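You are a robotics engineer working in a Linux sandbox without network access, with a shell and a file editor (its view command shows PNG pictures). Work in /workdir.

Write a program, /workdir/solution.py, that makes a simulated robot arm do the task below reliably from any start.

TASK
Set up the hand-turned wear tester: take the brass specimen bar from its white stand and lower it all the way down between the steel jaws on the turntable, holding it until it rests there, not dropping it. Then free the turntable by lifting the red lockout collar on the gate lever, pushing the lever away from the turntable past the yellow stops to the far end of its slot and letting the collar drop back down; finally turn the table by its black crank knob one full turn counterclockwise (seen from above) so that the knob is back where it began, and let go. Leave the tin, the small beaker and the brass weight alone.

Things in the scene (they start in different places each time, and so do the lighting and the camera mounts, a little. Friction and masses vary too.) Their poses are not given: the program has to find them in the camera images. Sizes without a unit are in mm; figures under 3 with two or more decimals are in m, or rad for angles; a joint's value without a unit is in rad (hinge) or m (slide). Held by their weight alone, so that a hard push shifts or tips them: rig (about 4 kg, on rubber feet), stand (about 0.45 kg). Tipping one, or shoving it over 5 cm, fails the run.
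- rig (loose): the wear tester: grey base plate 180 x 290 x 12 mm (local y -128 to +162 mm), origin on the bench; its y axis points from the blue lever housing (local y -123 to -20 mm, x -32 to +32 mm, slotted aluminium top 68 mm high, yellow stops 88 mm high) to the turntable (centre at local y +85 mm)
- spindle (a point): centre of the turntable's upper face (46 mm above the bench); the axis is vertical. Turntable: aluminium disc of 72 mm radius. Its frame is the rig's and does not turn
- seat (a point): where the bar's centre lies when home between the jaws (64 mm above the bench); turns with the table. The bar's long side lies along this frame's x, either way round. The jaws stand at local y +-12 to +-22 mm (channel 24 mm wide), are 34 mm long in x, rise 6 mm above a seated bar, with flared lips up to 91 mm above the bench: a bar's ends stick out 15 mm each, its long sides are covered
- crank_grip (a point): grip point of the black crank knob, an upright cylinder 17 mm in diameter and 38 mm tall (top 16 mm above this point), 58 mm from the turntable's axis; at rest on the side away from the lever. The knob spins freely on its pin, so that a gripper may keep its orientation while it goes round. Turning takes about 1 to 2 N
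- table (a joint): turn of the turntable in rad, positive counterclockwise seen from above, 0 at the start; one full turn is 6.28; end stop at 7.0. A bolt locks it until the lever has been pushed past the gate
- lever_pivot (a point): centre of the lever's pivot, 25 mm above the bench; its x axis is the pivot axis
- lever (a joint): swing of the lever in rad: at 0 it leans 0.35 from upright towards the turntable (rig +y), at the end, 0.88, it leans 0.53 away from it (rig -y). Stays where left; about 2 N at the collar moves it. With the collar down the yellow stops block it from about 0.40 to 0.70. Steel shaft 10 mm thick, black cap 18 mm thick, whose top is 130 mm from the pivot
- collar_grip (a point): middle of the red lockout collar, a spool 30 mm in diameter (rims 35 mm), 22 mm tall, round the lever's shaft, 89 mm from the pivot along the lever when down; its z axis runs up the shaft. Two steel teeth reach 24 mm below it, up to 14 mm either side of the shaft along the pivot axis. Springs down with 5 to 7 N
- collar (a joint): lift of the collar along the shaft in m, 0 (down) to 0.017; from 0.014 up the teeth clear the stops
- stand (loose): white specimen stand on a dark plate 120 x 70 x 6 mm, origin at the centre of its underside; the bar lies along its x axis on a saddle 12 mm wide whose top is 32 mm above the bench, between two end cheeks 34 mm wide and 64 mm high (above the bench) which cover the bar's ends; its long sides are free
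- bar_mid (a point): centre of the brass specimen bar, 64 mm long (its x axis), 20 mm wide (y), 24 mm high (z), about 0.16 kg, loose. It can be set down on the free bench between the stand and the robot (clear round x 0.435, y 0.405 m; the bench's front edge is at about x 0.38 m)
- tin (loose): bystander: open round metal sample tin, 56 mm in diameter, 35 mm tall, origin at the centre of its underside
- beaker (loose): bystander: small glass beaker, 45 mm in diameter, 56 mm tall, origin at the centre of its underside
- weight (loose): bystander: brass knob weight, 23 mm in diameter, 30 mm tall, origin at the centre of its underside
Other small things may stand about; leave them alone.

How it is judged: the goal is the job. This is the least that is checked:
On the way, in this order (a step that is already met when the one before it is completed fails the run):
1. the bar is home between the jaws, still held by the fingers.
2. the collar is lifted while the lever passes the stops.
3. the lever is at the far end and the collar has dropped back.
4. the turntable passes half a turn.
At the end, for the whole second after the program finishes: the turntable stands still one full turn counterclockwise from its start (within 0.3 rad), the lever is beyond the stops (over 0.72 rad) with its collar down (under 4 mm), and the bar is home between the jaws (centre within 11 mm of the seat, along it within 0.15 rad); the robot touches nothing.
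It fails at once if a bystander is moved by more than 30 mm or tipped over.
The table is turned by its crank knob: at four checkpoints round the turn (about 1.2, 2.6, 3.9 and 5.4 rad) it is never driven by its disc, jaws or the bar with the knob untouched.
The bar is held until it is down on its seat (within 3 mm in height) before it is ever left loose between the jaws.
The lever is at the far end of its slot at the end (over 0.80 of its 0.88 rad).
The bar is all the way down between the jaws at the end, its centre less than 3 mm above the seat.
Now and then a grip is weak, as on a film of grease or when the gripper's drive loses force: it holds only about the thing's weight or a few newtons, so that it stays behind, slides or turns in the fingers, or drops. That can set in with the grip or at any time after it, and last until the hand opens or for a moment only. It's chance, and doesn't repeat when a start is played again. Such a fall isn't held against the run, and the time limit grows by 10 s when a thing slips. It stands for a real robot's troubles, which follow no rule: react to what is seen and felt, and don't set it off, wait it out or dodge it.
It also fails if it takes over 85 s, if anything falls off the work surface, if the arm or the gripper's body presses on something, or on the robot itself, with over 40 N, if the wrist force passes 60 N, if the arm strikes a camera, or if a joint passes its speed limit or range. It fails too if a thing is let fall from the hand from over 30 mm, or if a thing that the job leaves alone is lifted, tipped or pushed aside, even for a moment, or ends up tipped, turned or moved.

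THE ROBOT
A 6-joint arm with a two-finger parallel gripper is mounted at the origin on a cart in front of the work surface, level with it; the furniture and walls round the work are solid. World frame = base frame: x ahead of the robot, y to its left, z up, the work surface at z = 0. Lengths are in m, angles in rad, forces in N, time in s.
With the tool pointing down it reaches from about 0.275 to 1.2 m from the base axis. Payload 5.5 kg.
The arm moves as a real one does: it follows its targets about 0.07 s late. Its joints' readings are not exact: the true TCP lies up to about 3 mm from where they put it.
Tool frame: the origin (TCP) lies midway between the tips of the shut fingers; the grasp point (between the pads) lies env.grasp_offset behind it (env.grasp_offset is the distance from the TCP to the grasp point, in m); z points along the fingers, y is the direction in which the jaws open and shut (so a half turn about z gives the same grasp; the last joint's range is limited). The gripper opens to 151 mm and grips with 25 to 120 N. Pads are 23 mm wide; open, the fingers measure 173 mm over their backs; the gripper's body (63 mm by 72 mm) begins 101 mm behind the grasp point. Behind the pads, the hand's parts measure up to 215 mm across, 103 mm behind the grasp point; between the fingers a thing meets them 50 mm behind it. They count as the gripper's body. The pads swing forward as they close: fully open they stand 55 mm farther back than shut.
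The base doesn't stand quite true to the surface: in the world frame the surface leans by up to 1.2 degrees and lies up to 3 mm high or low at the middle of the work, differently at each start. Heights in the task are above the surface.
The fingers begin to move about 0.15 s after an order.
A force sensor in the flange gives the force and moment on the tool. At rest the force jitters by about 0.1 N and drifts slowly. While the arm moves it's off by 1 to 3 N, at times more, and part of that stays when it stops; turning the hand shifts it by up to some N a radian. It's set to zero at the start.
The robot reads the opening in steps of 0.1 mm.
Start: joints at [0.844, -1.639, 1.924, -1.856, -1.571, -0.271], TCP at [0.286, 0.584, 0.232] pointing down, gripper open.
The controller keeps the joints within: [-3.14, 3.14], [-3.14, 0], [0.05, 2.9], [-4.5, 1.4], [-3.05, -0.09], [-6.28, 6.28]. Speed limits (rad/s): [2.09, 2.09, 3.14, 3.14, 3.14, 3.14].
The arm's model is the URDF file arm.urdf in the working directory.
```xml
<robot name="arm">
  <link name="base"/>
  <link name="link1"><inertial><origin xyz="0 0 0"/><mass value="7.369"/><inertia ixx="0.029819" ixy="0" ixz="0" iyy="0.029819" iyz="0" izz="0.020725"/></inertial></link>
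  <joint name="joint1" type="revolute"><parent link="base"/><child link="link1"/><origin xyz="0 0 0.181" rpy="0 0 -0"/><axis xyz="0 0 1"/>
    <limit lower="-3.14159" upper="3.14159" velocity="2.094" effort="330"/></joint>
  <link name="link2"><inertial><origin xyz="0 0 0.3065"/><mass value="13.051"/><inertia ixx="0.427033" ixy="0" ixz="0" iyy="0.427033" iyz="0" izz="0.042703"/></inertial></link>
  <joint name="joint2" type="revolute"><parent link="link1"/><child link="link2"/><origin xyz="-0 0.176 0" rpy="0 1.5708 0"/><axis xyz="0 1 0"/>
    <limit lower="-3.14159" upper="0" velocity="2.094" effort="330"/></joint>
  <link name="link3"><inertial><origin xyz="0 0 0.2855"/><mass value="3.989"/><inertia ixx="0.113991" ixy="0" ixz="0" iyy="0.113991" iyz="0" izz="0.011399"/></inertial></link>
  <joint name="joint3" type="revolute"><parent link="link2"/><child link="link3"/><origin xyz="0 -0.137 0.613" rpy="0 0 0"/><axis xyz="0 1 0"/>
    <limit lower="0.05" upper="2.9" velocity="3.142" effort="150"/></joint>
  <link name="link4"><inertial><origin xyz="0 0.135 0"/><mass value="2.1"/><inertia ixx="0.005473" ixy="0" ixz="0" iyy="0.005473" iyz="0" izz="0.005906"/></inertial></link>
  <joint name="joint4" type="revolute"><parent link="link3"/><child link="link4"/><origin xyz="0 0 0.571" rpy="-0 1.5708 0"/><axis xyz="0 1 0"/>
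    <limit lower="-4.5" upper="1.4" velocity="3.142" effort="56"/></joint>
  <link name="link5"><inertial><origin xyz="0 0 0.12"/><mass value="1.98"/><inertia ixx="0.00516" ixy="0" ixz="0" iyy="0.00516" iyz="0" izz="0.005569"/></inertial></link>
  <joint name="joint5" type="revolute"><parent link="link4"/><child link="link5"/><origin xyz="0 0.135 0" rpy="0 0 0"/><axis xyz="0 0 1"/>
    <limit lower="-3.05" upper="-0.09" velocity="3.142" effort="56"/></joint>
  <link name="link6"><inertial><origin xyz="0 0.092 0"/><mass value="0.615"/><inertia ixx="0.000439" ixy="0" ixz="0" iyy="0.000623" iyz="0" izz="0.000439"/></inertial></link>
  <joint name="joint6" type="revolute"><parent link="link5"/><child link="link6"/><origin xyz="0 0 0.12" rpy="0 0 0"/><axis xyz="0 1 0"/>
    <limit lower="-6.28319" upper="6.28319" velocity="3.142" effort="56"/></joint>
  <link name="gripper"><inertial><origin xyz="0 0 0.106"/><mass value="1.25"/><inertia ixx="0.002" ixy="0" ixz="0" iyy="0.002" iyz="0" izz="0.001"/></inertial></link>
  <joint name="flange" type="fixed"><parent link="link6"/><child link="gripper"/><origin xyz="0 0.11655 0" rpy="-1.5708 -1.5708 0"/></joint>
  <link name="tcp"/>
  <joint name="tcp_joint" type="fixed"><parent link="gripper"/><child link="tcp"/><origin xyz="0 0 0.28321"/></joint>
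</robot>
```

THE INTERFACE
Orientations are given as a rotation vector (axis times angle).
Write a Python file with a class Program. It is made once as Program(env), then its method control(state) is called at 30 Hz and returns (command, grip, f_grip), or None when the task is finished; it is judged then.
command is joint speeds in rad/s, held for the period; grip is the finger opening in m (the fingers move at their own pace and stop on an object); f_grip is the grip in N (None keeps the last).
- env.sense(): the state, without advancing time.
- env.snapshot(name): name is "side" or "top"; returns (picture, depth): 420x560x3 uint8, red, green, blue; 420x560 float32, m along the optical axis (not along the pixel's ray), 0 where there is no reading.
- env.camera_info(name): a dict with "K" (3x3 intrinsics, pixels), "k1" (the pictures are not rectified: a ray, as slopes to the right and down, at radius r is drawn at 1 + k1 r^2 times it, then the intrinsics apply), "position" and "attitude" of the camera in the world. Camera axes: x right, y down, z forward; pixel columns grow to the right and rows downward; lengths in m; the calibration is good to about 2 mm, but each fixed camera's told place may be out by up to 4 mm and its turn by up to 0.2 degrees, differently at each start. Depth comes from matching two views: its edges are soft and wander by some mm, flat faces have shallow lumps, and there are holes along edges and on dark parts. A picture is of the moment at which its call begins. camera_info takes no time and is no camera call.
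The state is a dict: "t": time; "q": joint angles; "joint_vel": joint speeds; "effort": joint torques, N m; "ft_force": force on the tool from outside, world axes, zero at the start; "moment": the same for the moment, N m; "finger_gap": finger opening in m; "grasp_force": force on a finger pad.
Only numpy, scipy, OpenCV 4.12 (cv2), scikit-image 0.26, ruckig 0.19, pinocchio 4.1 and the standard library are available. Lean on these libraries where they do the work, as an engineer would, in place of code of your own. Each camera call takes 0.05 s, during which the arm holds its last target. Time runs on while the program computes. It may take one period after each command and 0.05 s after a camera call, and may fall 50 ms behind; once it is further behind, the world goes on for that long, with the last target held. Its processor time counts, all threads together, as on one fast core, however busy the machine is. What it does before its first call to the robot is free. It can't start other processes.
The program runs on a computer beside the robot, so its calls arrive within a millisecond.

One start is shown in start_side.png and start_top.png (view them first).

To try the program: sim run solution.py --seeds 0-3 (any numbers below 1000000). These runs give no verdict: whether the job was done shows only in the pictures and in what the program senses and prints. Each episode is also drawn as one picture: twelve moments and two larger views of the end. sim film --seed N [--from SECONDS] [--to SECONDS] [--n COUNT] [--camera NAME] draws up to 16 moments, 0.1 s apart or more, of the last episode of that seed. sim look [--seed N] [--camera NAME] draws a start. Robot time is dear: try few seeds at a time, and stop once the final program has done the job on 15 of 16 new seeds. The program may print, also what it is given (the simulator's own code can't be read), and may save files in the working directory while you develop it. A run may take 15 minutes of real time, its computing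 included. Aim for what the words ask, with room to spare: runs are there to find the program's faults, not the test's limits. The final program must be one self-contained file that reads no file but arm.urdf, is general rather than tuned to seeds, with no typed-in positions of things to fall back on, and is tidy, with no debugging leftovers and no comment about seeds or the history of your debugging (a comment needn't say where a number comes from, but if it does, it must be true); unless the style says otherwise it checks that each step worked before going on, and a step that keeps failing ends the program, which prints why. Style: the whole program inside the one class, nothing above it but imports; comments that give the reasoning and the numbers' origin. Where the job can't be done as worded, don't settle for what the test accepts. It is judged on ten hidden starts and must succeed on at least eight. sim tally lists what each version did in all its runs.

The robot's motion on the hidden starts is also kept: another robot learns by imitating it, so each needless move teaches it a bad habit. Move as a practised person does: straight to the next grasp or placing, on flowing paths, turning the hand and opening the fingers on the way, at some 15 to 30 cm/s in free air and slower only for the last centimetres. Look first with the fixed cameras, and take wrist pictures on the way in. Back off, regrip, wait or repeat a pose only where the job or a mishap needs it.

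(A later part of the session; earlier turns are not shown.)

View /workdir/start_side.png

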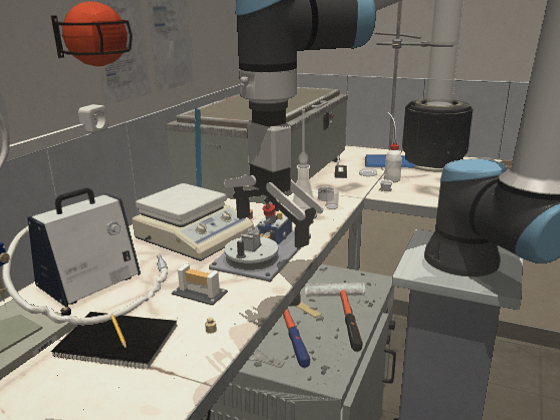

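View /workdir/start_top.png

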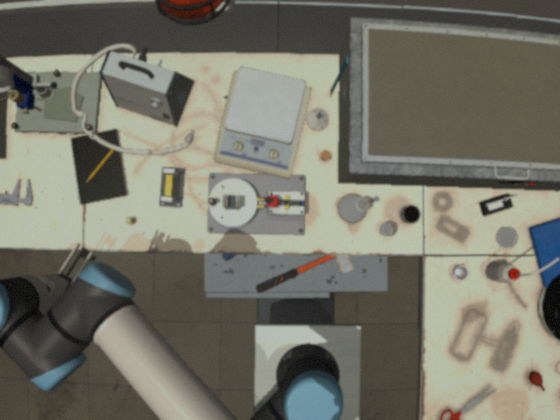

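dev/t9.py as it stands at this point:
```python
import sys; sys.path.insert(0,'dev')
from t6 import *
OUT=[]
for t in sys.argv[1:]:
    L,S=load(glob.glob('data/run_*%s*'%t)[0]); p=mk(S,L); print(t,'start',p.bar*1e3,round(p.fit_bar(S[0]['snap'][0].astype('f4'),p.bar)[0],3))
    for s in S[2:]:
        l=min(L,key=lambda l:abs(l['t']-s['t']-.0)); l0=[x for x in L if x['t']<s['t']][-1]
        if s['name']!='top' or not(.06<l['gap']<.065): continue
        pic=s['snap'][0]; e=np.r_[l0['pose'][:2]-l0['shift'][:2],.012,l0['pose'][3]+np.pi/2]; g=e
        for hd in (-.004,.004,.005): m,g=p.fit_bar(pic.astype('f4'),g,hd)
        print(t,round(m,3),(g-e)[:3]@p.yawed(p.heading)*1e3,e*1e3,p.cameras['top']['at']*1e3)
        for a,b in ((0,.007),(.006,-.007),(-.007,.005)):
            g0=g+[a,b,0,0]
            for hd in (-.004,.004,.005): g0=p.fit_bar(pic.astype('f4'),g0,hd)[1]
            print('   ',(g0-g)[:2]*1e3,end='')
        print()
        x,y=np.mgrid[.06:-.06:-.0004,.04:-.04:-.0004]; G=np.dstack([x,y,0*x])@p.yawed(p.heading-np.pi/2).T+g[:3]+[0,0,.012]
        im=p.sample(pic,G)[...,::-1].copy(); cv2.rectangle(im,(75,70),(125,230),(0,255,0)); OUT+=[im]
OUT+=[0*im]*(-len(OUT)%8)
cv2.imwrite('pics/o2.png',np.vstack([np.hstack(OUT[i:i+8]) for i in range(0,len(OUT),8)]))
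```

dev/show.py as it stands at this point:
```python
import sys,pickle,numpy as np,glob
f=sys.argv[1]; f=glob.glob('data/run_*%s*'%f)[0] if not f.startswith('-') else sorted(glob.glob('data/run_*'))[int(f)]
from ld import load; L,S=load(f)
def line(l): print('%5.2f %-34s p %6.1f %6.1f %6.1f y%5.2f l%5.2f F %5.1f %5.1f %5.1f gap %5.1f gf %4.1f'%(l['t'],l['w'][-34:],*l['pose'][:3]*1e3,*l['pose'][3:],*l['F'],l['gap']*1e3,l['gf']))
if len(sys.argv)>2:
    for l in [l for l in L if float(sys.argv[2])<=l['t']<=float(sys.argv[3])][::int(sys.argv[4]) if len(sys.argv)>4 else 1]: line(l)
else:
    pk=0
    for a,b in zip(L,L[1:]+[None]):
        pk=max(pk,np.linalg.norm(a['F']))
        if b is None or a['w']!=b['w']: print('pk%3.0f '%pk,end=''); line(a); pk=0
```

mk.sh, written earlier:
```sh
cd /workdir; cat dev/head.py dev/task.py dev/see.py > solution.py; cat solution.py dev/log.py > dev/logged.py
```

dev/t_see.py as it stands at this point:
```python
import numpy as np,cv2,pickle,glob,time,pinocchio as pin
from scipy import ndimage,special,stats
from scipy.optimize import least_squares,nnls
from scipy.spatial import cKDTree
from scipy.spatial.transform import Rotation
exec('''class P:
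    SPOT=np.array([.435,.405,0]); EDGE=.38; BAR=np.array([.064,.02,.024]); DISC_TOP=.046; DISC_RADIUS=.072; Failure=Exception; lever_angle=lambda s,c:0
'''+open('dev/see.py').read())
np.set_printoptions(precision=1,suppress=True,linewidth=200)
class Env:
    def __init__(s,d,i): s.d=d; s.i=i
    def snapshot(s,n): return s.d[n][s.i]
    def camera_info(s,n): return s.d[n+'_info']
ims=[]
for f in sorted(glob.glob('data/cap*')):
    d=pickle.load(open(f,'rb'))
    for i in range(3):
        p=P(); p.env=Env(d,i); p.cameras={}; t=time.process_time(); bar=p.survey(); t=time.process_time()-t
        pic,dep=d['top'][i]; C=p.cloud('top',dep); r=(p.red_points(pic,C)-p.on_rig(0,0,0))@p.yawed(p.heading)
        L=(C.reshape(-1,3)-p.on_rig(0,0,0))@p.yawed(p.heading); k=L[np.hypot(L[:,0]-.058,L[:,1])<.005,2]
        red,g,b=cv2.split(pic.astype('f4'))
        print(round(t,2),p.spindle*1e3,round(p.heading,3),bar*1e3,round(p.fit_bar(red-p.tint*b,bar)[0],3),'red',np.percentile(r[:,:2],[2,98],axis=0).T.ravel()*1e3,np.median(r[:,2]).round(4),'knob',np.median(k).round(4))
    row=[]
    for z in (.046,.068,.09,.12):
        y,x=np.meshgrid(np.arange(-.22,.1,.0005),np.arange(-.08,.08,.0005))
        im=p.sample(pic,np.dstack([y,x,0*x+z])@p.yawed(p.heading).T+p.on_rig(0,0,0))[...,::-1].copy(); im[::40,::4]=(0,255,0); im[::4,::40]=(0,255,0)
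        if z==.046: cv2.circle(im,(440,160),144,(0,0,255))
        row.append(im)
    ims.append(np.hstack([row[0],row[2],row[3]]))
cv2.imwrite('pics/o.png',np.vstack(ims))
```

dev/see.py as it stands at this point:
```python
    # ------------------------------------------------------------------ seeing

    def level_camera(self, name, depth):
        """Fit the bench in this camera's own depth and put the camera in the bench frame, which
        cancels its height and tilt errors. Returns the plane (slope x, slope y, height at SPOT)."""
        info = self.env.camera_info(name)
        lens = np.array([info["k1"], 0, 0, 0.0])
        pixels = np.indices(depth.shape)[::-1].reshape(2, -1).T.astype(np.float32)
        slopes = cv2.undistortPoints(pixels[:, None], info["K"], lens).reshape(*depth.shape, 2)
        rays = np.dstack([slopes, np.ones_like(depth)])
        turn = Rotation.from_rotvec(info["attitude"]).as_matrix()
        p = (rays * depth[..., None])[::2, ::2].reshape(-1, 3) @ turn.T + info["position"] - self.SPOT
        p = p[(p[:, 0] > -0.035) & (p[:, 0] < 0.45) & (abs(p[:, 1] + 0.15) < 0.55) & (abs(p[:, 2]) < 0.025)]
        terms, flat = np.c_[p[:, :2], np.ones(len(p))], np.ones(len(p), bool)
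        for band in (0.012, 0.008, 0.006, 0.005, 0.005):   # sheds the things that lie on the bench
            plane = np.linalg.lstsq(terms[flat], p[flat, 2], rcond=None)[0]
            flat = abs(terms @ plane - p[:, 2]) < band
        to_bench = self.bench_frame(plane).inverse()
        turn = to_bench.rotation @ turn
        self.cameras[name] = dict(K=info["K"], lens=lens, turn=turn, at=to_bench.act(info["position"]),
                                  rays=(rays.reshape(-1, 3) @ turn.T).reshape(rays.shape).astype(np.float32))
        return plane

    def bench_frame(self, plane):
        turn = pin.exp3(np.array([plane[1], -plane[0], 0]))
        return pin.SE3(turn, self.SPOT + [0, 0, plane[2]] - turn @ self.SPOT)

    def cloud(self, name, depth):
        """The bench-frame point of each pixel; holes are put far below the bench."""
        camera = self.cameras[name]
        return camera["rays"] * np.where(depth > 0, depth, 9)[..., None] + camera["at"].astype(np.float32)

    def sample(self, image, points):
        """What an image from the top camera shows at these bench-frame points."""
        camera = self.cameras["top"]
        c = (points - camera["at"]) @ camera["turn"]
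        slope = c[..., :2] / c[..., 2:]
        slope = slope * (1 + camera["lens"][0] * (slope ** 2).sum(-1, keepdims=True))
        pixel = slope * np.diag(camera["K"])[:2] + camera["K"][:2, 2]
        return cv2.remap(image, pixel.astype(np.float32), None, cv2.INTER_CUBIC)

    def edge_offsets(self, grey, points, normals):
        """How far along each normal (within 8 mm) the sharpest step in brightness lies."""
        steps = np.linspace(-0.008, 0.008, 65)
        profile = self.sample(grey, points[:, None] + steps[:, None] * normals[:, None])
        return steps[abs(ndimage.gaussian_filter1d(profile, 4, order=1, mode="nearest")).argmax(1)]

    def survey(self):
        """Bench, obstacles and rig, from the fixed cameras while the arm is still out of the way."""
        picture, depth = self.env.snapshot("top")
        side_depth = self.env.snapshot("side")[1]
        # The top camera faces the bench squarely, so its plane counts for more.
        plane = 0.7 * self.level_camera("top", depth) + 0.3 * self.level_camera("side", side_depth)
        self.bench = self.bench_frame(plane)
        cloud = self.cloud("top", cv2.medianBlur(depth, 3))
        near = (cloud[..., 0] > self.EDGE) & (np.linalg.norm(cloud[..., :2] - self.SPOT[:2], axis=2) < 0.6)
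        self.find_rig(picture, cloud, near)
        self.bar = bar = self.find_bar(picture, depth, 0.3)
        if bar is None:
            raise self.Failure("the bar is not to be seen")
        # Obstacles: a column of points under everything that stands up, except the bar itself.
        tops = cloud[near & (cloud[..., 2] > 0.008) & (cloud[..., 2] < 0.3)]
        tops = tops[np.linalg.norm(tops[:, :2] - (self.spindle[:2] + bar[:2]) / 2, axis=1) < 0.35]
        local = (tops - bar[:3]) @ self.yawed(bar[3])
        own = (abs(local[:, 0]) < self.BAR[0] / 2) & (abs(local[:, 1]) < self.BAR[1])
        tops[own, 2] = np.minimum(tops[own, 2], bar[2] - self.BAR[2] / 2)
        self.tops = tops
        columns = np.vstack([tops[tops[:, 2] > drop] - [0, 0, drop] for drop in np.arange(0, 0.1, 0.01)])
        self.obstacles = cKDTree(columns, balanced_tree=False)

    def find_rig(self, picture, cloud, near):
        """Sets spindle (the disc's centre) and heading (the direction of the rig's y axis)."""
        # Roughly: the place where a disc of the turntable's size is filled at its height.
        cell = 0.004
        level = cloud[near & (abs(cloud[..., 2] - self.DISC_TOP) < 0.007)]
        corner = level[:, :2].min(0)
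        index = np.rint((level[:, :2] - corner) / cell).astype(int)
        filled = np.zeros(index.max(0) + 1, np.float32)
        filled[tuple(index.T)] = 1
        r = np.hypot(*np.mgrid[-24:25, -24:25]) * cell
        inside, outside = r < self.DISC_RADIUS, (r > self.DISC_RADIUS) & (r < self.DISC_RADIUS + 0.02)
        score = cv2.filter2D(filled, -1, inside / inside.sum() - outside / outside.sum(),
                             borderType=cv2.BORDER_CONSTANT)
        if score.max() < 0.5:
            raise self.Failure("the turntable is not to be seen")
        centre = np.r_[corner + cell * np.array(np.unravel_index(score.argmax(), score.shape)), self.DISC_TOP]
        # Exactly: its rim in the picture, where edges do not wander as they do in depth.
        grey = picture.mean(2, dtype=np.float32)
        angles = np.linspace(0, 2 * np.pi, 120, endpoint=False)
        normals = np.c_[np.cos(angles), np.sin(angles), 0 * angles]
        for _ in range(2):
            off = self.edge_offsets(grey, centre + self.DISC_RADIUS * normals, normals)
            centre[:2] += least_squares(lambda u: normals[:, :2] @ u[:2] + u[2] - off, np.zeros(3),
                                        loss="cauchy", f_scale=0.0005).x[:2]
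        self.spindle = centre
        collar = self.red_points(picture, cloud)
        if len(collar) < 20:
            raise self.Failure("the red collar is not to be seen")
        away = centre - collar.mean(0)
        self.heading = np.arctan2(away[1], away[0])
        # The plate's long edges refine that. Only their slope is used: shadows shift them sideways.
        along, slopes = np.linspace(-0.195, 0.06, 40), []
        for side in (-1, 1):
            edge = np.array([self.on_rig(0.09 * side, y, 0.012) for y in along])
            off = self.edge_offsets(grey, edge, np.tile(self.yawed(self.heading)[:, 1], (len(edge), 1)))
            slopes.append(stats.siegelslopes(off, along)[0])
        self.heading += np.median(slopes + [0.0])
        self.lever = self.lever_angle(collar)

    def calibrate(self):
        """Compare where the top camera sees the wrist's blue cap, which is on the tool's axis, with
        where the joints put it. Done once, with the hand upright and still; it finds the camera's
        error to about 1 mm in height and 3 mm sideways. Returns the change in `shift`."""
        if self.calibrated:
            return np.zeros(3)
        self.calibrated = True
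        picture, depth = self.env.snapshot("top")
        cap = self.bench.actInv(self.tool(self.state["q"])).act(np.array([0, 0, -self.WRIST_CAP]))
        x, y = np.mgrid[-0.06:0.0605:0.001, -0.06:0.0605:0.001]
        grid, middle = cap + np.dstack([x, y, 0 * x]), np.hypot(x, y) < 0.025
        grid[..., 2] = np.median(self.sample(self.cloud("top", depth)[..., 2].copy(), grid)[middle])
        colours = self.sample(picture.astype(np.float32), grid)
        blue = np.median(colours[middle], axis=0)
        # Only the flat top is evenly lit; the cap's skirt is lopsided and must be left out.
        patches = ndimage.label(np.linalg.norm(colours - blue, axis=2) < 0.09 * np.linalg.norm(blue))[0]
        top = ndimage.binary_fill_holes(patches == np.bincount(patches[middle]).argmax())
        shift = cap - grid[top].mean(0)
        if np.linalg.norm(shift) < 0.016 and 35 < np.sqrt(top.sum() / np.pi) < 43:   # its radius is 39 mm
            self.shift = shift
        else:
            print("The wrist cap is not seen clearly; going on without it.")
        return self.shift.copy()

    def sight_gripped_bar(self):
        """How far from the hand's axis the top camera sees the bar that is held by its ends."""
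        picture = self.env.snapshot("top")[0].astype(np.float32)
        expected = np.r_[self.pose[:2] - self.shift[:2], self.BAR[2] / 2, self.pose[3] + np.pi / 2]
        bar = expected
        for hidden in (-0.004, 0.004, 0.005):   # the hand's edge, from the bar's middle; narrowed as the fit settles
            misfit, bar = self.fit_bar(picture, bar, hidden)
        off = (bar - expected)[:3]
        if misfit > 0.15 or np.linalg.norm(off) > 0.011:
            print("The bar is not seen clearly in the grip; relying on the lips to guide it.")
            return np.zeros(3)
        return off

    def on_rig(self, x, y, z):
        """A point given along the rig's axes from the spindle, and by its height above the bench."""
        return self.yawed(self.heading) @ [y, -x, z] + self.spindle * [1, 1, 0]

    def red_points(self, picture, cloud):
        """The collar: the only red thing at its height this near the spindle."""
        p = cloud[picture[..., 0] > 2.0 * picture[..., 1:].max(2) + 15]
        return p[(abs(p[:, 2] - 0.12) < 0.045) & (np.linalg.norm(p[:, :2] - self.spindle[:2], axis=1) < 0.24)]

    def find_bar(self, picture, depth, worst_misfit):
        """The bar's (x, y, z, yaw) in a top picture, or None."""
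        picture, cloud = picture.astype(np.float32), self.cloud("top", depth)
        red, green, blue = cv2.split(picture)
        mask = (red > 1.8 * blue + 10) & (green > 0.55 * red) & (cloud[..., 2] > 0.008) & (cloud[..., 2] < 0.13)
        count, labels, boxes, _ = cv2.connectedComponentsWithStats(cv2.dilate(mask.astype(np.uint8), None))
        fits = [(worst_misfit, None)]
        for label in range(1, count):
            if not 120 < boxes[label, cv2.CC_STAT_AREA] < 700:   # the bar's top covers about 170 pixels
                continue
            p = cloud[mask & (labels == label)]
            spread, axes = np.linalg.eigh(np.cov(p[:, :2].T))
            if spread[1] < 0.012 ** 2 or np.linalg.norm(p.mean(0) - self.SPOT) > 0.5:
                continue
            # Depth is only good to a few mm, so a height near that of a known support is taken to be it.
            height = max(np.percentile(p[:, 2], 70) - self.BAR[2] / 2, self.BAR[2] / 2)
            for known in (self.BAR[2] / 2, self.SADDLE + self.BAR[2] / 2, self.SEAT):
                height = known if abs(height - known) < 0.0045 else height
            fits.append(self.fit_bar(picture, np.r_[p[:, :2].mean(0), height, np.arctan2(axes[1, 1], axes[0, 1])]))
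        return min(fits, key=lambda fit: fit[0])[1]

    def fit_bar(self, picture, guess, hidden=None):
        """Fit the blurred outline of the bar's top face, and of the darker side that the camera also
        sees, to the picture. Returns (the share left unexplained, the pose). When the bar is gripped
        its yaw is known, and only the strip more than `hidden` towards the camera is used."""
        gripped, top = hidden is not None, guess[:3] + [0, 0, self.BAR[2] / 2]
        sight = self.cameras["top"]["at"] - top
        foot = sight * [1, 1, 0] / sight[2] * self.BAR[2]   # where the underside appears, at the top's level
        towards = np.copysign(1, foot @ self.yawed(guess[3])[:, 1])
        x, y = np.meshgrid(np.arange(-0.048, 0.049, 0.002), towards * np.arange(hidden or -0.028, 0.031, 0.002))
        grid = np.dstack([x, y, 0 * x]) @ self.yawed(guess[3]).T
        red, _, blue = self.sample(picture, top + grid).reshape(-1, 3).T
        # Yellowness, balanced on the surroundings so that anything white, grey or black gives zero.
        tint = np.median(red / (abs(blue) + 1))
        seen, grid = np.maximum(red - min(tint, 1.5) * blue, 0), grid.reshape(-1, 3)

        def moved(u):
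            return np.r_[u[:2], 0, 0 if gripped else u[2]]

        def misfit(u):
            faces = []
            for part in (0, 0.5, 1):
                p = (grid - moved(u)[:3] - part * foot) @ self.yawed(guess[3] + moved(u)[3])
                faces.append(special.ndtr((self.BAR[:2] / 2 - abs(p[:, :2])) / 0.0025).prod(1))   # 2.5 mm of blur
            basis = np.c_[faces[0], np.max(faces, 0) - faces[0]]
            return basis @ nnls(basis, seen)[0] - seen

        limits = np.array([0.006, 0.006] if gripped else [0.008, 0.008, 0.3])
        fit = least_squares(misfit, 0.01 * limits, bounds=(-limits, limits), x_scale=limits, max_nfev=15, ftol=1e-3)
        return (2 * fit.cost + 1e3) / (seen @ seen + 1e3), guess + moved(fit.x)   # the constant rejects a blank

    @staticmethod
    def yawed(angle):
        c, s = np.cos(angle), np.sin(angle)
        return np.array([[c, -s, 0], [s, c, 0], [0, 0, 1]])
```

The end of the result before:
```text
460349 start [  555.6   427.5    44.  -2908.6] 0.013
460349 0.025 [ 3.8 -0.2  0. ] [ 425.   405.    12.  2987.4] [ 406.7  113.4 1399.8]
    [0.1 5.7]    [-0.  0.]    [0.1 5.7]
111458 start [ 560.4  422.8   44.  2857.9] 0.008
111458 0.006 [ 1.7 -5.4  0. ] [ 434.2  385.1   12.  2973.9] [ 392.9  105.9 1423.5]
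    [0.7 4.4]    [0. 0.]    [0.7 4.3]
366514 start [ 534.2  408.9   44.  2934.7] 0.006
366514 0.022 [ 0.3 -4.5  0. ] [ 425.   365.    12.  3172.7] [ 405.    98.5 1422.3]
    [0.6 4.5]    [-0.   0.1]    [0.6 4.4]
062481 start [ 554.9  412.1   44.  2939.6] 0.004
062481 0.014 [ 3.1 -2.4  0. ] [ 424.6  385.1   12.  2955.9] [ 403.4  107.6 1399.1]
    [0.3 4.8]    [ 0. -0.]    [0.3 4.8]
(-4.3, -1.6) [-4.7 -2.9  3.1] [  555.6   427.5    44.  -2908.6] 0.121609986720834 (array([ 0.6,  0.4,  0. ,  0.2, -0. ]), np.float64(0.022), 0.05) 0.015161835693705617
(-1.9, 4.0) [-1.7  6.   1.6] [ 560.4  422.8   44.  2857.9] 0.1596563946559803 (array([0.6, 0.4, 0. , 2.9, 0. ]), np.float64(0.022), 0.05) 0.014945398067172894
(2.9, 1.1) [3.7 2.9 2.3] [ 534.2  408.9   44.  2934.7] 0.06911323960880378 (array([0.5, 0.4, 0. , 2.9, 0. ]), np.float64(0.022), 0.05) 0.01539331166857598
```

```bash
cd /workdir; python3 - <<'E'
exec(open('dev/ed.py').read())
s=open('dev/see.py').read()
s=sub(s,"            basis = np.c_[faces[0], np.max(faces, 0) - faces[0]]\n","            # The side may be anything from black to half as bright as the top.\n            basis = np.c_[faces[0], faces[0] + np.max(faces, 0)]\n")
open('dev/see.py','w').write(s)
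E
sh dev/mk.sh; python3 dev/t9.py 460349 111458 366514 062481
cat > dev/inj.py <<'E'

class Program(Program):
    """Dev only: opens the fingers or fakes a weak reading once, when a condition is met."""
    done=(); left=0; mode=None
    def control(s,st):
        if s.left>0 and s.mode=='weak': st=dict(st,grasp_force=5.); s.left-=1
        return super().control(st)
    def inject(s,st,r):
        w=s.where()
        for i,(cond,mode,n) in enumerate(FAULTS):
            if i not in s.done and cond(s,w):
                s.done+=(i,); s.left=n; s.mode=mode; s.g=st['finger_gap']+.005; print('INJECT',i,mode,round(st['t'],2),s.pose.round(3)); break
        if s.left>0 and s.mode=='open':
            s.left-=1; return r[0],s.g,r[2]
        return r
E
cat > dev/fault.sh <<'E'
# usage: fault.sh name seeds 'FAULTS list'
cd /workdir; (cat dev/logged.py; echo "FAULTS=$3"; cat dev/inj.py) > dev/f_$1.py; sim run dev/f_$1.py --seeds $2
E
sh dev/fault.sh a 5 "[(lambda s,w:'set_down/carry' in w and s.pose[2]>.043,'weak',3),(lambda s,w:'press_home/carry' in w and s.pose[2]>.008,'weak',3),(lambda s,w:'press_home/carry' in w and s.pose[2]<.085 and s.pose[1]<.26 and s.velocity[2]<0,'open',8),(lambda s,w:'swing' in w and s.pose[4]<.2,'weak',3),(lambda s,w:w=='turn_table/follow' and s.table>2,'weak',3),(lambda s,w:w=='turn_table/follow' and s.table>3.3,'open',12)]" &
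sh dev/fault.sh b 6 "[(lambda s,w:'set_down/carry' in w and s.pose[2]>.075,'open',8),(lambda s,w:'lift_collar' in w,'open',10),(lambda s,w:'swing' in w and abs(s.pose[4])<.68,'open',4)]" &
sh dev/fault.sh c 7 "[(lambda s,w:'press_home/carry' in w and s.pose[2]>.05,'open',8)]"; wait
```

```text
460349 start [  555.6   427.5    44.  -2908.6] 0.013
460349 0.025 [ 3.8 -0.2  0. ] [ 425.   405.    12.  2987.4] [ 406.7  113.4 1399.8]
    [-0.  0.]    [-0.  0.]    [-0.  0.]
111458 start [ 560.4  422.8   44.  2857.9] 0.008
111458 0.006 [ 1.7 -5.4  0. ] [ 434.2  385.1   12.  2973.9] [ 392.9  105.9 1423.5]
    [0. 0.]    [0. 0.]    [ 0.1 -0. ]
366514 start [ 534.2  408.9   44.  2934.7] 0.006
366514 0.022 [ 0.3 -4.5  0. ] [ 425.   365.    12.  3172.7] [ 405.    98.5 1422.3]
    [0.  0.2]    [-0.   0.1]    [0.  0.1]
062481 start [ 554.9  412.1   44.  2939.6] 0.004
062481 0.014 [ 3.1 -2.4  0. ] [ 424.6  385.1   12.  2955.9] [ 403.4  107.6 1399.1]
    [ 0. -0.]    [ 0. -0.]    [ 0. -0.]
seed 6: ran (8.78 s, 0.15 s of it while the program computed)
  peaks (forces smoothed over 0.04 s; joint_speed as a share of its limit): {'wrist_N': 23.44, 'joint_speed': 0.18}
  printed:
    095417
    INJECT 0 open 3.97 [ 0.576  0.419  0.078 -0.086  0.   ]
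    4.6 s, loading the bar: it slipped out of the fingers.
    7.2 s, loading the bar: the hand bumped into something.
    Stopped at 7.4 s: the hand bumped into something.
    shift [1.6 3.2 1.1] lever 0.083 spindle [0.507 0.212 0.046] 1.53
seed 6 drawn, picture: /workdir/pics/film_20_6.png
1 run
seed 5: stopped at 14.29 s: the force at the wrist passed 60 N (14.29 s, 0.16 s of it while the program computed)
  peaks (forces smoothed over 0.04 s; joint_speed as a share of its limit): {'wrist_N': 63.16, 'joint_speed': 0.63}
  printed:
    644266
    INJECT 0 weak 3.38 [ 0.534  0.415  0.043 -0.289  0.   ]
    3.7 s, loading the bar: the grip went weak.
    INJECT 1 weak 9.59 [0.427 0.386 0.009 1.466 0.   ]
    10.6 s, loading the bar: the grip went weak.
    INJECT 2 open 13.64 [0.52  0.232 0.085 1.466 0.   ]
    14.3 s, loading the bar: it slipped out of the fingers.
seed 5 drawn, picture: /workdir/pics/film_22_5.png
1 run
seed 7: ran (40.04 s, 0.16 s of it while the program computed)
  peaks (forces smoothed over 0.04 s; joint_speed as a share of its limit): {'wrist_N': 17.11, 'joint_speed': 0.64}
  printed:
    140036
    8.8 s, loading the bar: the grip went weak.
    INJECT 0 open 10.31 [0.437 0.369 0.057 1.462 0.   ]
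    10.9 s, loading the bar: it slipped out of the fingers.
    Done in 38.6 s.
    shift [-3.2 -0.1  1.6] lever 0.88 spindle [0.517 0.236 0.046] 1.46
seed 7 drawn, picture: /workdir/pics/film_21_7.png
1 run
```

```bash
cd /workdir; python3 dev/show.py 644266 13.6 14.4; python3 dev/show.py 095417;  python3 dev/show.py 095417 6.3 7.4 2; python3 dev/show.py 140036 | head -40; python3 dev/show.py 140036 7.9 9.2
```

View /workdir/pics/film_20_6.png

```text
13.61 load_bar/press_home/carry/follow   p  519.6  231.9   85.8 y 1.47 l 0.00 F  -0.2   0.8   0.3 gap  62.5 gf 43.2
13.64 load_bar/press_home/carry/follow   p  519.6  231.9   84.9 y 1.47 l 0.00 F  -0.2   0.6   0.3 gap  62.5 gf 43.2
13.68 load_bar/press_home/carry/follow   p  519.6  231.9   84.1 y 1.47 l 0.00 F  -0.3   0.3   0.1 gap  62.5 gf 43.2
13.71 load_bar/press_home/carry/follow   p  519.6  231.9   83.3 y 1.47 l 0.00 F  -0.4   0.7  -0.1 gap  62.5 gf 43.2
13.74 load_bar/press_home/carry/follow   p  519.6  231.9   82.4 y 1.47 l 0.00 F   0.0  -0.0   0.1 gap  62.5 gf 43.2
13.78 load_bar/press_home/carry/follow   p  519.6  231.9   81.6 y 1.47 l 0.00 F   0.1   0.6   0.2 gap  62.5 gf 43.2
13.81 load_bar/press_home/carry/follow   p  519.6  231.9   80.8 y 1.47 l 0.00 F   0.2   0.4   0.2 gap  64.1 gf  3.1
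13.84 load_bar/press_home/carry/follow   p  519.6  231.9   79.9 y 1.47 l 0.00 F   0.3   0.4   1.7 gap  67.2 gf  0.0
13.88 load_bar/press_home/carry/follow   p  519.6  231.9   79.1 y 1.47 l 0.00 F  -0.1   0.1   1.6 gap  67.5 gf  0.0
13.91 load_bar/press_home/carry/follow   p  519.6  231.9   78.3 y 1.47 l 0.00 F   0.1   0.5   1.9 gap  67.5 gf  0.0
13.94 load_bar/press_home/carry/follow   p  519.6  231.9   77.4 y 1.47 l 0.00 F  -0.1   0.4   1.8 gap  67.5 gf  0.0
13.97 load_bar/press_home/carry/follow   p  519.6  231.9   76.6 y 1.47 l 0.00 F  -0.2   0.6   1.9 gap  67.5 gf  0.0
14.01 load_bar/press_home/carry/follow   p  519.6  231.9   75.8 y 1.47 l 0.00 F  -0.0   0.7   2.4 gap  67.5 gf  0.0
14.04 load_bar/press_home/carry/follow   p  519.6  231.9   74.9 y 1.47 l 0.00 F  -0.2   0.4   1.6 gap  67.5 gf  0.0
14.07 load_bar/press_home/carry/follow   p  519.6  231.9   74.1 y 1.47 l 0.00 F  -0.3   0.3   1.7 gap  66.0 gf  0.0
14.11 load_bar/press_home/carry/follow   p  519.6  231.9   73.3 y 1.47 l 0.00 F  -0.6   0.8   1.6 gap  61.2 gf  0.0
14.14 _bar/press_home/carry/follow/brake p  519.6  231.9   72.6 y 1.47 l 0.00 F  -0.8   0.7   1.8 gap  55.9 gf  0.0
14.18 _bar/press_home/carry/follow/brake p  519.6  231.9   72.2 y 1.47 l 0.00 F  -0.4   1.3   1.3 gap  50.6 gf  0.0
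14.21 _bar/press_home/carry/follow/brake p  519.6  231.9   72.0 y 1.47 l 0.00 F -15.4  -2.4  42.0 gap  45.7 gf 18.6
14.24 _bar/press_home/carry/follow/brake p  519.6  231.9   72.0 y 1.47 l 0.00 F -13.6   0.7  54.5 gap  40.7 gf 26.0
14.28 let_go/release                     p  519.6  231.9   72.0 y 1.47 l 0.00 F -17.1  -0.9  68.5 gap  35.3 gf 35.8
pk  3  2.75 ad_bar/bring_to_bench/reach/follow p  575.3  416.3   39.4 y-0.09 l 0.00 F  -0.0  -0.0   0.4 gap  50.0 gf  0.0
pk  6  3.50 load_bar/bring_to_bench/close      p  576.9  419.5   40.5 y-0.09 l 0.00 F   0.1  -0.2   2.1 gap  18.4 gf 25.2
pk  0  4.43 ing_to_bench/set_down/carry/follow p  493.8  402.2   97.0 y-0.06 l 0.00 F   0.0   0.0   0.0 gap  17.1 gf  0.0
pk  4  4.57 _bench/set_down/carry/follow/brake p  481.6  399.6   97.0 y-0.06 l 0.00 F  -3.3  -1.9   0.0 gap   0.1 gf  0.0
pk  5  4.77 let_go/release                     p  481.6  399.6   97.0 y-0.06 l 0.00 F  -0.3  -1.2  -0.6 gap   1.4 gf  0.0
pk  3  5.43 look_for_bar/follow                p  481.6  399.6  150.0 y-0.06 l 0.00 F  -0.0   0.6   0.5 gap  40.0 gf  0.0
pk  6  7.15 ad_bar/bring_to_bench/reach/follow p  574.7  396.7   25.1 y-0.05 l 0.00 F  -1.4  -1.1   6.1 gap  50.0 gf  4.0
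pk 30  7.22 r/bring_to_bench/reach/follow/halt p  574.7  396.7   26.9 y-0.05 l 0.00 F  -6.9  -3.0  29.1 gap  50.1 gf 14.8
pk 11  7.28 look_for_bar/follow                p  574.7  396.7   27.2 y-0.05 l 0.00 F   4.5   1.6  -9.4 gap  50.1 gf  1.8
pk 13  7.35 look_for_bar/follow/halt           p  574.7  396.7   26.7 y-0.05 l 0.00 F   4.6   2.4 -11.6 gap  50.1 gf  0.8
 6.32 ad_bar/bring_to_bench/reach/follow p  574.7  396.7   83.5 y-0.05 l 0.00 F   1.0   0.3  -0.3 gap  50.0 gf  0.0
 6.38 ad_bar/bring_to_bench/reach/follow p  574.7  396.7   76.9 y-0.05 l 0.00 F  -0.3   0.0   0.2 gap  50.0 gf  0.0
 6.45 ad_bar/bring_to_bench/reach/follow p  574.7  396.7   70.2 y-0.05 l 0.00 F  -0.5  -0.7  -0.3 gap  50.0 gf  0.0
 6.52 ad_bar/bring_to_bench/reach/follow p  574.7  396.7   63.5 y-0.05 l 0.00 F  -0.8  -0.1  -0.7 gap  50.0 gf  0.0
 6.58 ad_bar/bring_to_bench/reach/follow p  574.7  396.7   56.9 y-0.05 l 0.00 F   0.0  -0.5  -0.3 gap  50.0 gf  0.0
 6.65 ad_bar/bring_to_bench/reach/follow p  574.7  396.7   50.3 y-0.05 l 0.00 F  -0.9  -0.4  -0.8 gap  50.0 gf  0.0
 6.72 ad_bar/bring_to_bench/reach/follow p  574.7  396.7   44.0 y-0.05 l 0.00 F   0.3   0.1  -0.1 gap  50.0 gf  0.0
 6.78 ad_bar/bring_to_bench/reach/follow p  574.7  396.7   38.6 y-0.05 l 0.00 F  -0.1   0.4   0.2 gap  50.0 gf  0.0
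 6.85 ad_bar/bring_to_bench/reach/follow p  574.7  396.7   34.4 y-0.05 l 0.00 F  -0.1   0.0  -0.3 gap  50.0 gf  0.0
 6.92 ad_bar/bring_to_bench/reach/follow p  574.7  396.7   31.4 y-0.05 l 0.00 F  -0.5  -0.6  -0.3 gap  50.0 gf  0.0
 6.98 ad_bar/bring_to_bench/reach/follow p  574.7  396.7   29.4 y-0.05 l 0.00 F   0.1  -0.3  -0.4 gap  50.0 gf  0.0
 7.05 ad_bar/bring_to_bench/reach/follow p  574.7  396.7   27.6 y-0.05 l 0.00 F  -0.8   0.2  -0.1 gap  50.0 gf  0.0
 7.12 ad_bar/bring_to_bench/reach/follow p  574.7  396.7   26.0 y-0.05 l 0.00 F  -0.5   0.1  -0.1 gap  50.0 gf  0.0
 7.18 r/bring_to_bench/reach/follow/halt p  574.7  396.7   26.9 y-0.05 l 0.00 F  -6.4  -3.0  23.5 gap  50.1 gf 11.8
 7.25 look_for_bar/follow                p  574.7  396.7   26.9 y-0.05 l 0.00 F   0.0   0.0   0.0 gap  50.1 gf  6.8
 7.32 look_for_bar/follow/halt           p  574.7  396.7   26.7 y-0.05 l 0.00 F   4.7   2.8 -11.1 gap  50.1 gf  1.0
pk  3  2.62 ad_bar/bring_to_bench/reach/follow p  545.5  426.5   39.4 y 0.18 l 0.00 F  -0.3   0.6   0.2 gap  50.0 gf  0.0
pk  7  3.38 load_bar/bring_to_bench/close      p  547.3  428.7   40.9 y 0.18 l 0.00 F   0.1  -1.0   2.6 gap  18.4 gf 25.1
pk  1  5.88 ing_to_bench/set_down/carry/follow p  426.7  387.1    8.5 y-0.11 l 0.00 F   0.6   0.5   0.7 gap  18.4 gf 25.0
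pk 13  5.94 o_bench/set_down/carry/follow/halt p  426.7  387.1    9.0 y-0.11 l 0.00 F  -2.3  -0.7  12.9 gap  18.4 gf 26.6
pk  3  6.17 ar/bring_to_bench/set_down/release p  426.7  387.1    9.0 y-0.11 l 0.00 F   0.2   0.4   2.7 gap  24.7 gf  0.0
pk  2  7.41 load_bar/follow                    p  426.7  387.1    0.8 y 1.46 l 0.00 F  -0.1  -0.3   0.3 gap  90.0 gf  0.0
pk 10  8.04 load_bar/close                     p  426.3  387.2    0.8 y 1.46 l 0.00 F   1.3  -0.4   3.5 gap  62.6 gf 42.3
pk  4  8.22 load_bar/press_home/carry/follow   p  426.7  386.6    2.8 y 1.46 l 0.00 F   0.7   0.1  -1.8 gap  62.9 gf 34.6
pk  3  8.36 _bar/press_home/carry/follow/brake p  427.0  386.0    4.5 y 1.46 l 0.00 F   0.6  -0.7  -1.7 gap  63.4 gf 14.3
pk  2  8.76 load_bar/press_home/carry/follow   p  426.3  387.2    0.8 y 1.46 l 0.00 F   0.8  -1.0   1.1 gap  63.6 gf 14.3
pk  2  8.96 let_go/release                     p  426.3  387.2    0.8 y 1.46 l 0.00 F   0.4  -0.3  -0.4 gap  65.0 gf  0.0
pk  0  9.16 load_bar/reach/follow              p  426.7  387.1    0.8 y 1.46 l 0.00 F   0.1   0.2  -0.2 gap  83.5 gf  0.0
pk 11  9.79 load_bar/close                     p  426.3  387.2    0.8 y 1.46 l 0.00 F   0.7  -0.5   3.3 gap  62.6 gf 42.2
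pk  5 10.78 load_bar/press_home/carry/follow   p  473.1  306.5  119.8 y 1.46 l 0.00 F   0.0   0.0   0.0 gap  61.2 gf  0.0
pk  4 10.91 _bar/press_home/carry/follow/brake p  479.3  295.8  120.0 y 1.46 l 0.00 F   2.1  -2.8  -1.6 gap  39.9 gf  0.0
pk  5 11.28 let_go/release                     p  479.3  295.8  120.0 y 1.46 l 0.00 F   1.0  -0.1  -1.5 gap  38.2 gf  0.0
pk  3 13.76 look_for_bar/follow                p  288.9  587.2  224.1 y 1.12 l 0.00 F   0.1  -0.5  -0.0 gap  54.5 gf  0.0
pk  3 16.77 ad_bar/bring_to_bench/reach/follow p  414.7  359.2    8.9 y-0.08 l 0.00 F   0.1  -0.0  -0.4 gap  50.0 gf  0.0
pk  9 17.48 load_bar/bring_to_bench/close      p  414.7  359.2    8.9 y-0.08 l 0.00 F  -1.3  -0.3   4.3 gap  18.4 gf 24.9
pk  5 18.94 ing_to_bench/set_down/carry/follow p  399.4  387.3    8.8 y-0.11 l 0.00 F  -0.8  -0.0  -0.7 gap  18.3 gf 25.1
pk 11 19.01 o_bench/set_down/carry/follow/halt p  399.4  387.3    9.3 y-0.11 l 0.00 F  -2.7  -1.1  10.3 gap  18.3 gf 26.6
pk  2 19.24 ar/bring_to_bench/set_down/release p  399.4  387.3    9.3 y-0.11 l 0.00 F  -0.2  -0.0   0.1 gap  24.7 gf  0.0
pk  3 20.48 load_bar/follow                    p  421.3  384.9    0.8 y 1.46 l 0.00 F  -0.8   0.6   0.3 gap  90.0 gf  0.0
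pk 10 21.11 load_bar/close                     p  421.3  384.9    0.8 y 1.46 l 0.00 F  -0.9  -0.1   6.5 gap  62.6 gf 41.9
pk  7 24.56 load_bar/press_home/carry/follow   p  514.0  235.6   52.7 y 1.46 l 0.00 F  -1.3   0.6   0.3 gap  62.5 gf 43.3
pk 10 24.62 d_bar/press_home/carry/follow/halt p  514.0  235.6   53.3 y 1.46 l 0.00 F  -3.2   0.5   9.8 gap  62.5 gf 44.1
pk  3 24.86 load_bar/press_home/release        p  514.0  235.6   53.3 y 1.46 l 0.00 F  -1.3   0.6   2.7 gap  68.9 gf  0.0
pk  2 26.43 throw_lever/follow                 p  499.7  105.2  100.0 y 1.46 l 0.71 F   0.0   0.1  -0.2 gap  55.0 gf  0.0
pk  8 27.12 throw_lever/close                  p  499.7  105.2  100.0 y 1.46 l 0.71 F  -0.4   2.8   6.2 gap  31.6 gf 39.5
pk 10 28.19 throw_lever/lift_collar/follow     p  500.3  110.3  118.1 y 1.46 l 0.71 F   4.8  -2.8  -8.7 gap  31.4 gf 40.9
pk 20 28.26 hrow_lever/lift_collar/follow/halt p  500.2  110.2  117.6 y 1.46 l 0.71 F   7.6  -4.7 -17.4 gap  31.3 gf 41.8
pk 14 30.39 throw_lever/swing_lever/follow     p  492.6   37.7  101.5 y 1.46 l-0.12 F  -0.5   9.4  -4.0 gap  31.3 gf 42.9
pk 13 30.46 hrow_lever/swing_lever/follow/halt p  492.7   38.3  101.9 y 1.46 l-0.11 F  -1.6  12.6   0.5 gap  31.3 gf 43.3
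pk 17 30.69 throw_lever/release                p  492.7   38.3  101.9 y 1.46 l-0.11 F  -0.3   0.9   0.4 gap  37.7 gf  0.0
pk  4 32.81 turn_table/reach/follow            p  520.3  293.2   65.1 y 1.46 l 0.00 F   0.3  -0.8  -1.0 gap  40.0 gf  0.0
pk  6 33.48 turn_table/close                   p  520.3  293.2   65.1 y 1.46 l 0.00 F  -0.7  -0.3   4.4 gap  14.8 gf 29.6
pk  7 37.54 turn_table/follow                  p  519.8  293.5   65.1 y 1.46 l 0.00 F   0.3  -1.5   2.9 gap  14.7 gf 30.0
pk  6 37.77 turn_table/release                 p  519.8  293.5   65.1 y 1.46 l 0.00 F   0.1   0.6  -0.2 gap  21.1 gf  0.0
pk  2 38.61 turn_table/follow                  p  519.8  293.5  125.1 y 1.46 l 0.00 F   0.1  -0.2   0.3 gap  40.0 gf  0.0
 7.91 load_bar/close                     p  426.7  387.1    0.8 y 1.46 l 0.00 F   0.9  -0.2   0.1 gap  64.4 gf  0.0
 7.94 load_bar/close                     p  426.3  387.2    0.8 y 1.46 l 0.00 F  -3.5  -1.8   9.1 gap  63.6 gf 13.1
 7.97 load_bar/close                     p  426.3  387.2    0.8 y 1.46 l 0.00 F  -1.8  -0.8   8.5 gap  63.0 gf 30.3
 8.01 load_bar/close                     p  426.3  387.2    0.8 y 1.46 l 0.00 F  -0.1  -1.2   5.8 gap  62.6 gf 42.0
 8.04 load_bar/close                     p  426.3  387.2    0.8 y 1.46 l 0.00 F   1.3  -0.4   3.5 gap  62.6 gf 42.3
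 8.07 load_bar/press_home/carry/follow   p  426.3  387.2    0.9 y 1.46 l 0.00 F   1.3  -0.3   4.1 gap  62.6 gf 42.4
 8.16 load_bar/press_home/carry/follow   p  426.3  387.1    1.1 y 1.46 l 0.00 F   1.0  -0.0   3.1 gap  62.6 gf 42.3
 8.19 load_bar/press_home/carry/follow   p  426.4  386.9    1.6 y 1.46 l 0.00 F   0.9   0.1   2.7 gap  62.6 gf 42.3
 8.22 load_bar/press_home/carry/follow   p  426.7  386.6    2.8 y 1.46 l 0.00 F   0.7   0.1  -1.8 gap  62.9 gf 34.6
 8.26 _bar/press_home/carry/follow/brake p  426.8  386.3    3.6 y 1.46 l 0.00 F  -0.2  -0.3  -2.8 gap  63.4 gf 18.8
 8.29 _bar/press_home/carry/follow/brake p  426.9  386.1    4.2 y 1.46 l 0.00 F   0.1  -1.0  -2.7 gap  63.4 gf 15.7
 8.32 _bar/press_home/carry/follow/brake p  427.0  386.0    4.5 y 1.46 l 0.00 F  -0.2  -0.6  -1.8 gap  63.4 gf 14.7
 8.36 _bar/press_home/carry/follow/brake p  427.0  386.0    4.5 y 1.46 l 0.00 F   0.6  -0.7  -1.7 gap  63.4 gf 14.3
 8.39 load_bar/press_home/carry/follow   p  427.0  386.0    4.5 y 1.46 l 0.00 F  -0.2  -0.3  -1.5 gap  63.4 gf 14.1
 8.43 load_bar/press_home/carry/follow   p  426.9  386.1    4.3 y 1.46 l 0.00 F   0.1  -0.2  -1.3 gap  63.4 gf 13.9
 8.46 load_bar/press_home/carry/follow   p  426.9  386.2    4.0 y 1.46 l 0.00 F   0.4  -0.4  -1.5 gap  63.4 gf 13.9
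 8.49 load_bar/press_home/carry/follow   p  426.8  386.3    3.6 y 1.46 l 0.00 F  -0.4  -1.0   1.0 gap  63.4 gf 14.1
 8.53 load_bar/press_home/carry/follow   p  426.7  386.5    3.1 y 1.46 l 0.00 F  -0.6  -0.7   1.3 gap  63.4 gf 14.2
 8.56 load_bar/press_home/carry/follow   p  426.6  386.6    2.5 y 1.46 l 0.00 F   0.2  -0.9   1.3 gap  63.4 gf 14.3
 8.59 load_bar/press_home/carry/follow   p  426.5  386.8    2.0 y 1.46 l 0.00 F   0.7  -0.8   1.6 gap  63.4 gf 14.4
 8.62 load_bar/press_home/carry/follow   p  426.4  387.0    1.5 y 1.46 l 0.00 F   0.9  -0.8   1.4 gap  63.4 gf 14.6
 8.66 load_bar/press_home/carry/follow   p  426.3  387.1    1.1 y 1.46 l 0.00 F   1.0  -0.9   1.1 gap  63.6 gf 14.8
 8.69 load_bar/press_home/carry/follow   p  426.3  387.2    0.9 y 1.46 l 0.00 F   0.7  -1.0   1.0 gap  63.6 gf 14.5
 8.72 load_bar/press_home/carry/follow   p  426.3  387.2    0.8 y 1.46 l 0.00 F   1.1  -0.8   1.1 gap  63.6 gf 14.4
 8.76 load_bar/press_home/carry/follow   p  426.3  387.2    0.8 y 1.46 l 0.00 F   0.8  -1.0   1.1 gap  63.6 gf 14.3
 8.79 let_go/release                     p  426.3  387.2    0.8 y 1.46 l 0.00 F   0.6  -0.6   1.1 gap  63.6 gf 14.3
 8.82 let_go/release                     p  426.3  387.2    0.8 y 1.46 l 0.00 F   1.0  -0.8   0.7 gap  63.6 gf 14.3
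 8.86 let_go/release                     p  426.3  387.2    0.8 y 1.46 l 0.00 F   0.7  -1.0   1.0 gap  63.6 gf 14.3
 8.89 let_go/release                     p  426.3  387.2    0.8 y 1.46 l 0.00 F   0.6  -0.8   0.8 gap  63.6 gf 14.3
 8.93 let_go/release                     p  426.3  387.2    0.8 y 1.46 l 0.00 F   0.6  -0.7   0.8 gap  63.6 gf 14.3
 8.96 let_go/release                     p  426.3  387.2    0.8 y 1.46 l 0.00 F   0.4  -0.3  -0.4 gap  65.0 gf  0.0
 8.99 load_bar/reach/follow              p  426.3  387.2    0.8 y 1.46 l 0.00 F   0.0   0.0   0.0 gap  69.9 gf  0.0
 9.03 load_bar/reach/follow              p  426.4  387.2    0.8 y 1.46 l 0.00 F  -0.0   0.2   0.1 gap  75.2 gf  0.0
 9.06 load_bar/reach/follow              p  426.5  387.2    0.8 y 1.46 l 0.00 F   0.1  -0.1   0.2 gap  80.5 gf  0.0
 9.09 load_bar/reach/follow              p  426.6  387.1    0.8 y 1.46 l 0.00 F   0.0   0.2  -0.1 gap  83.2 gf  0.0
 9.12 load_bar/reach/follow              p  426.7  387.1    0.8 y 1.46 l 0.00 F   0.1  -0.0  -0.3 gap  83.5 gf  0.0
 9.16 load_bar/reach/follow              p  426.7  387.1    0.8 y 1.46 l 0.00 F   0.1   0.2  -0.2 gap  83.5 gf  0.0
 9.19 load_bar/close                     p  426.7  387.1    0.8 y 1.46 l 0.00 F   0.0   0.0   0.0 gap  83.5 gf  0.0
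```

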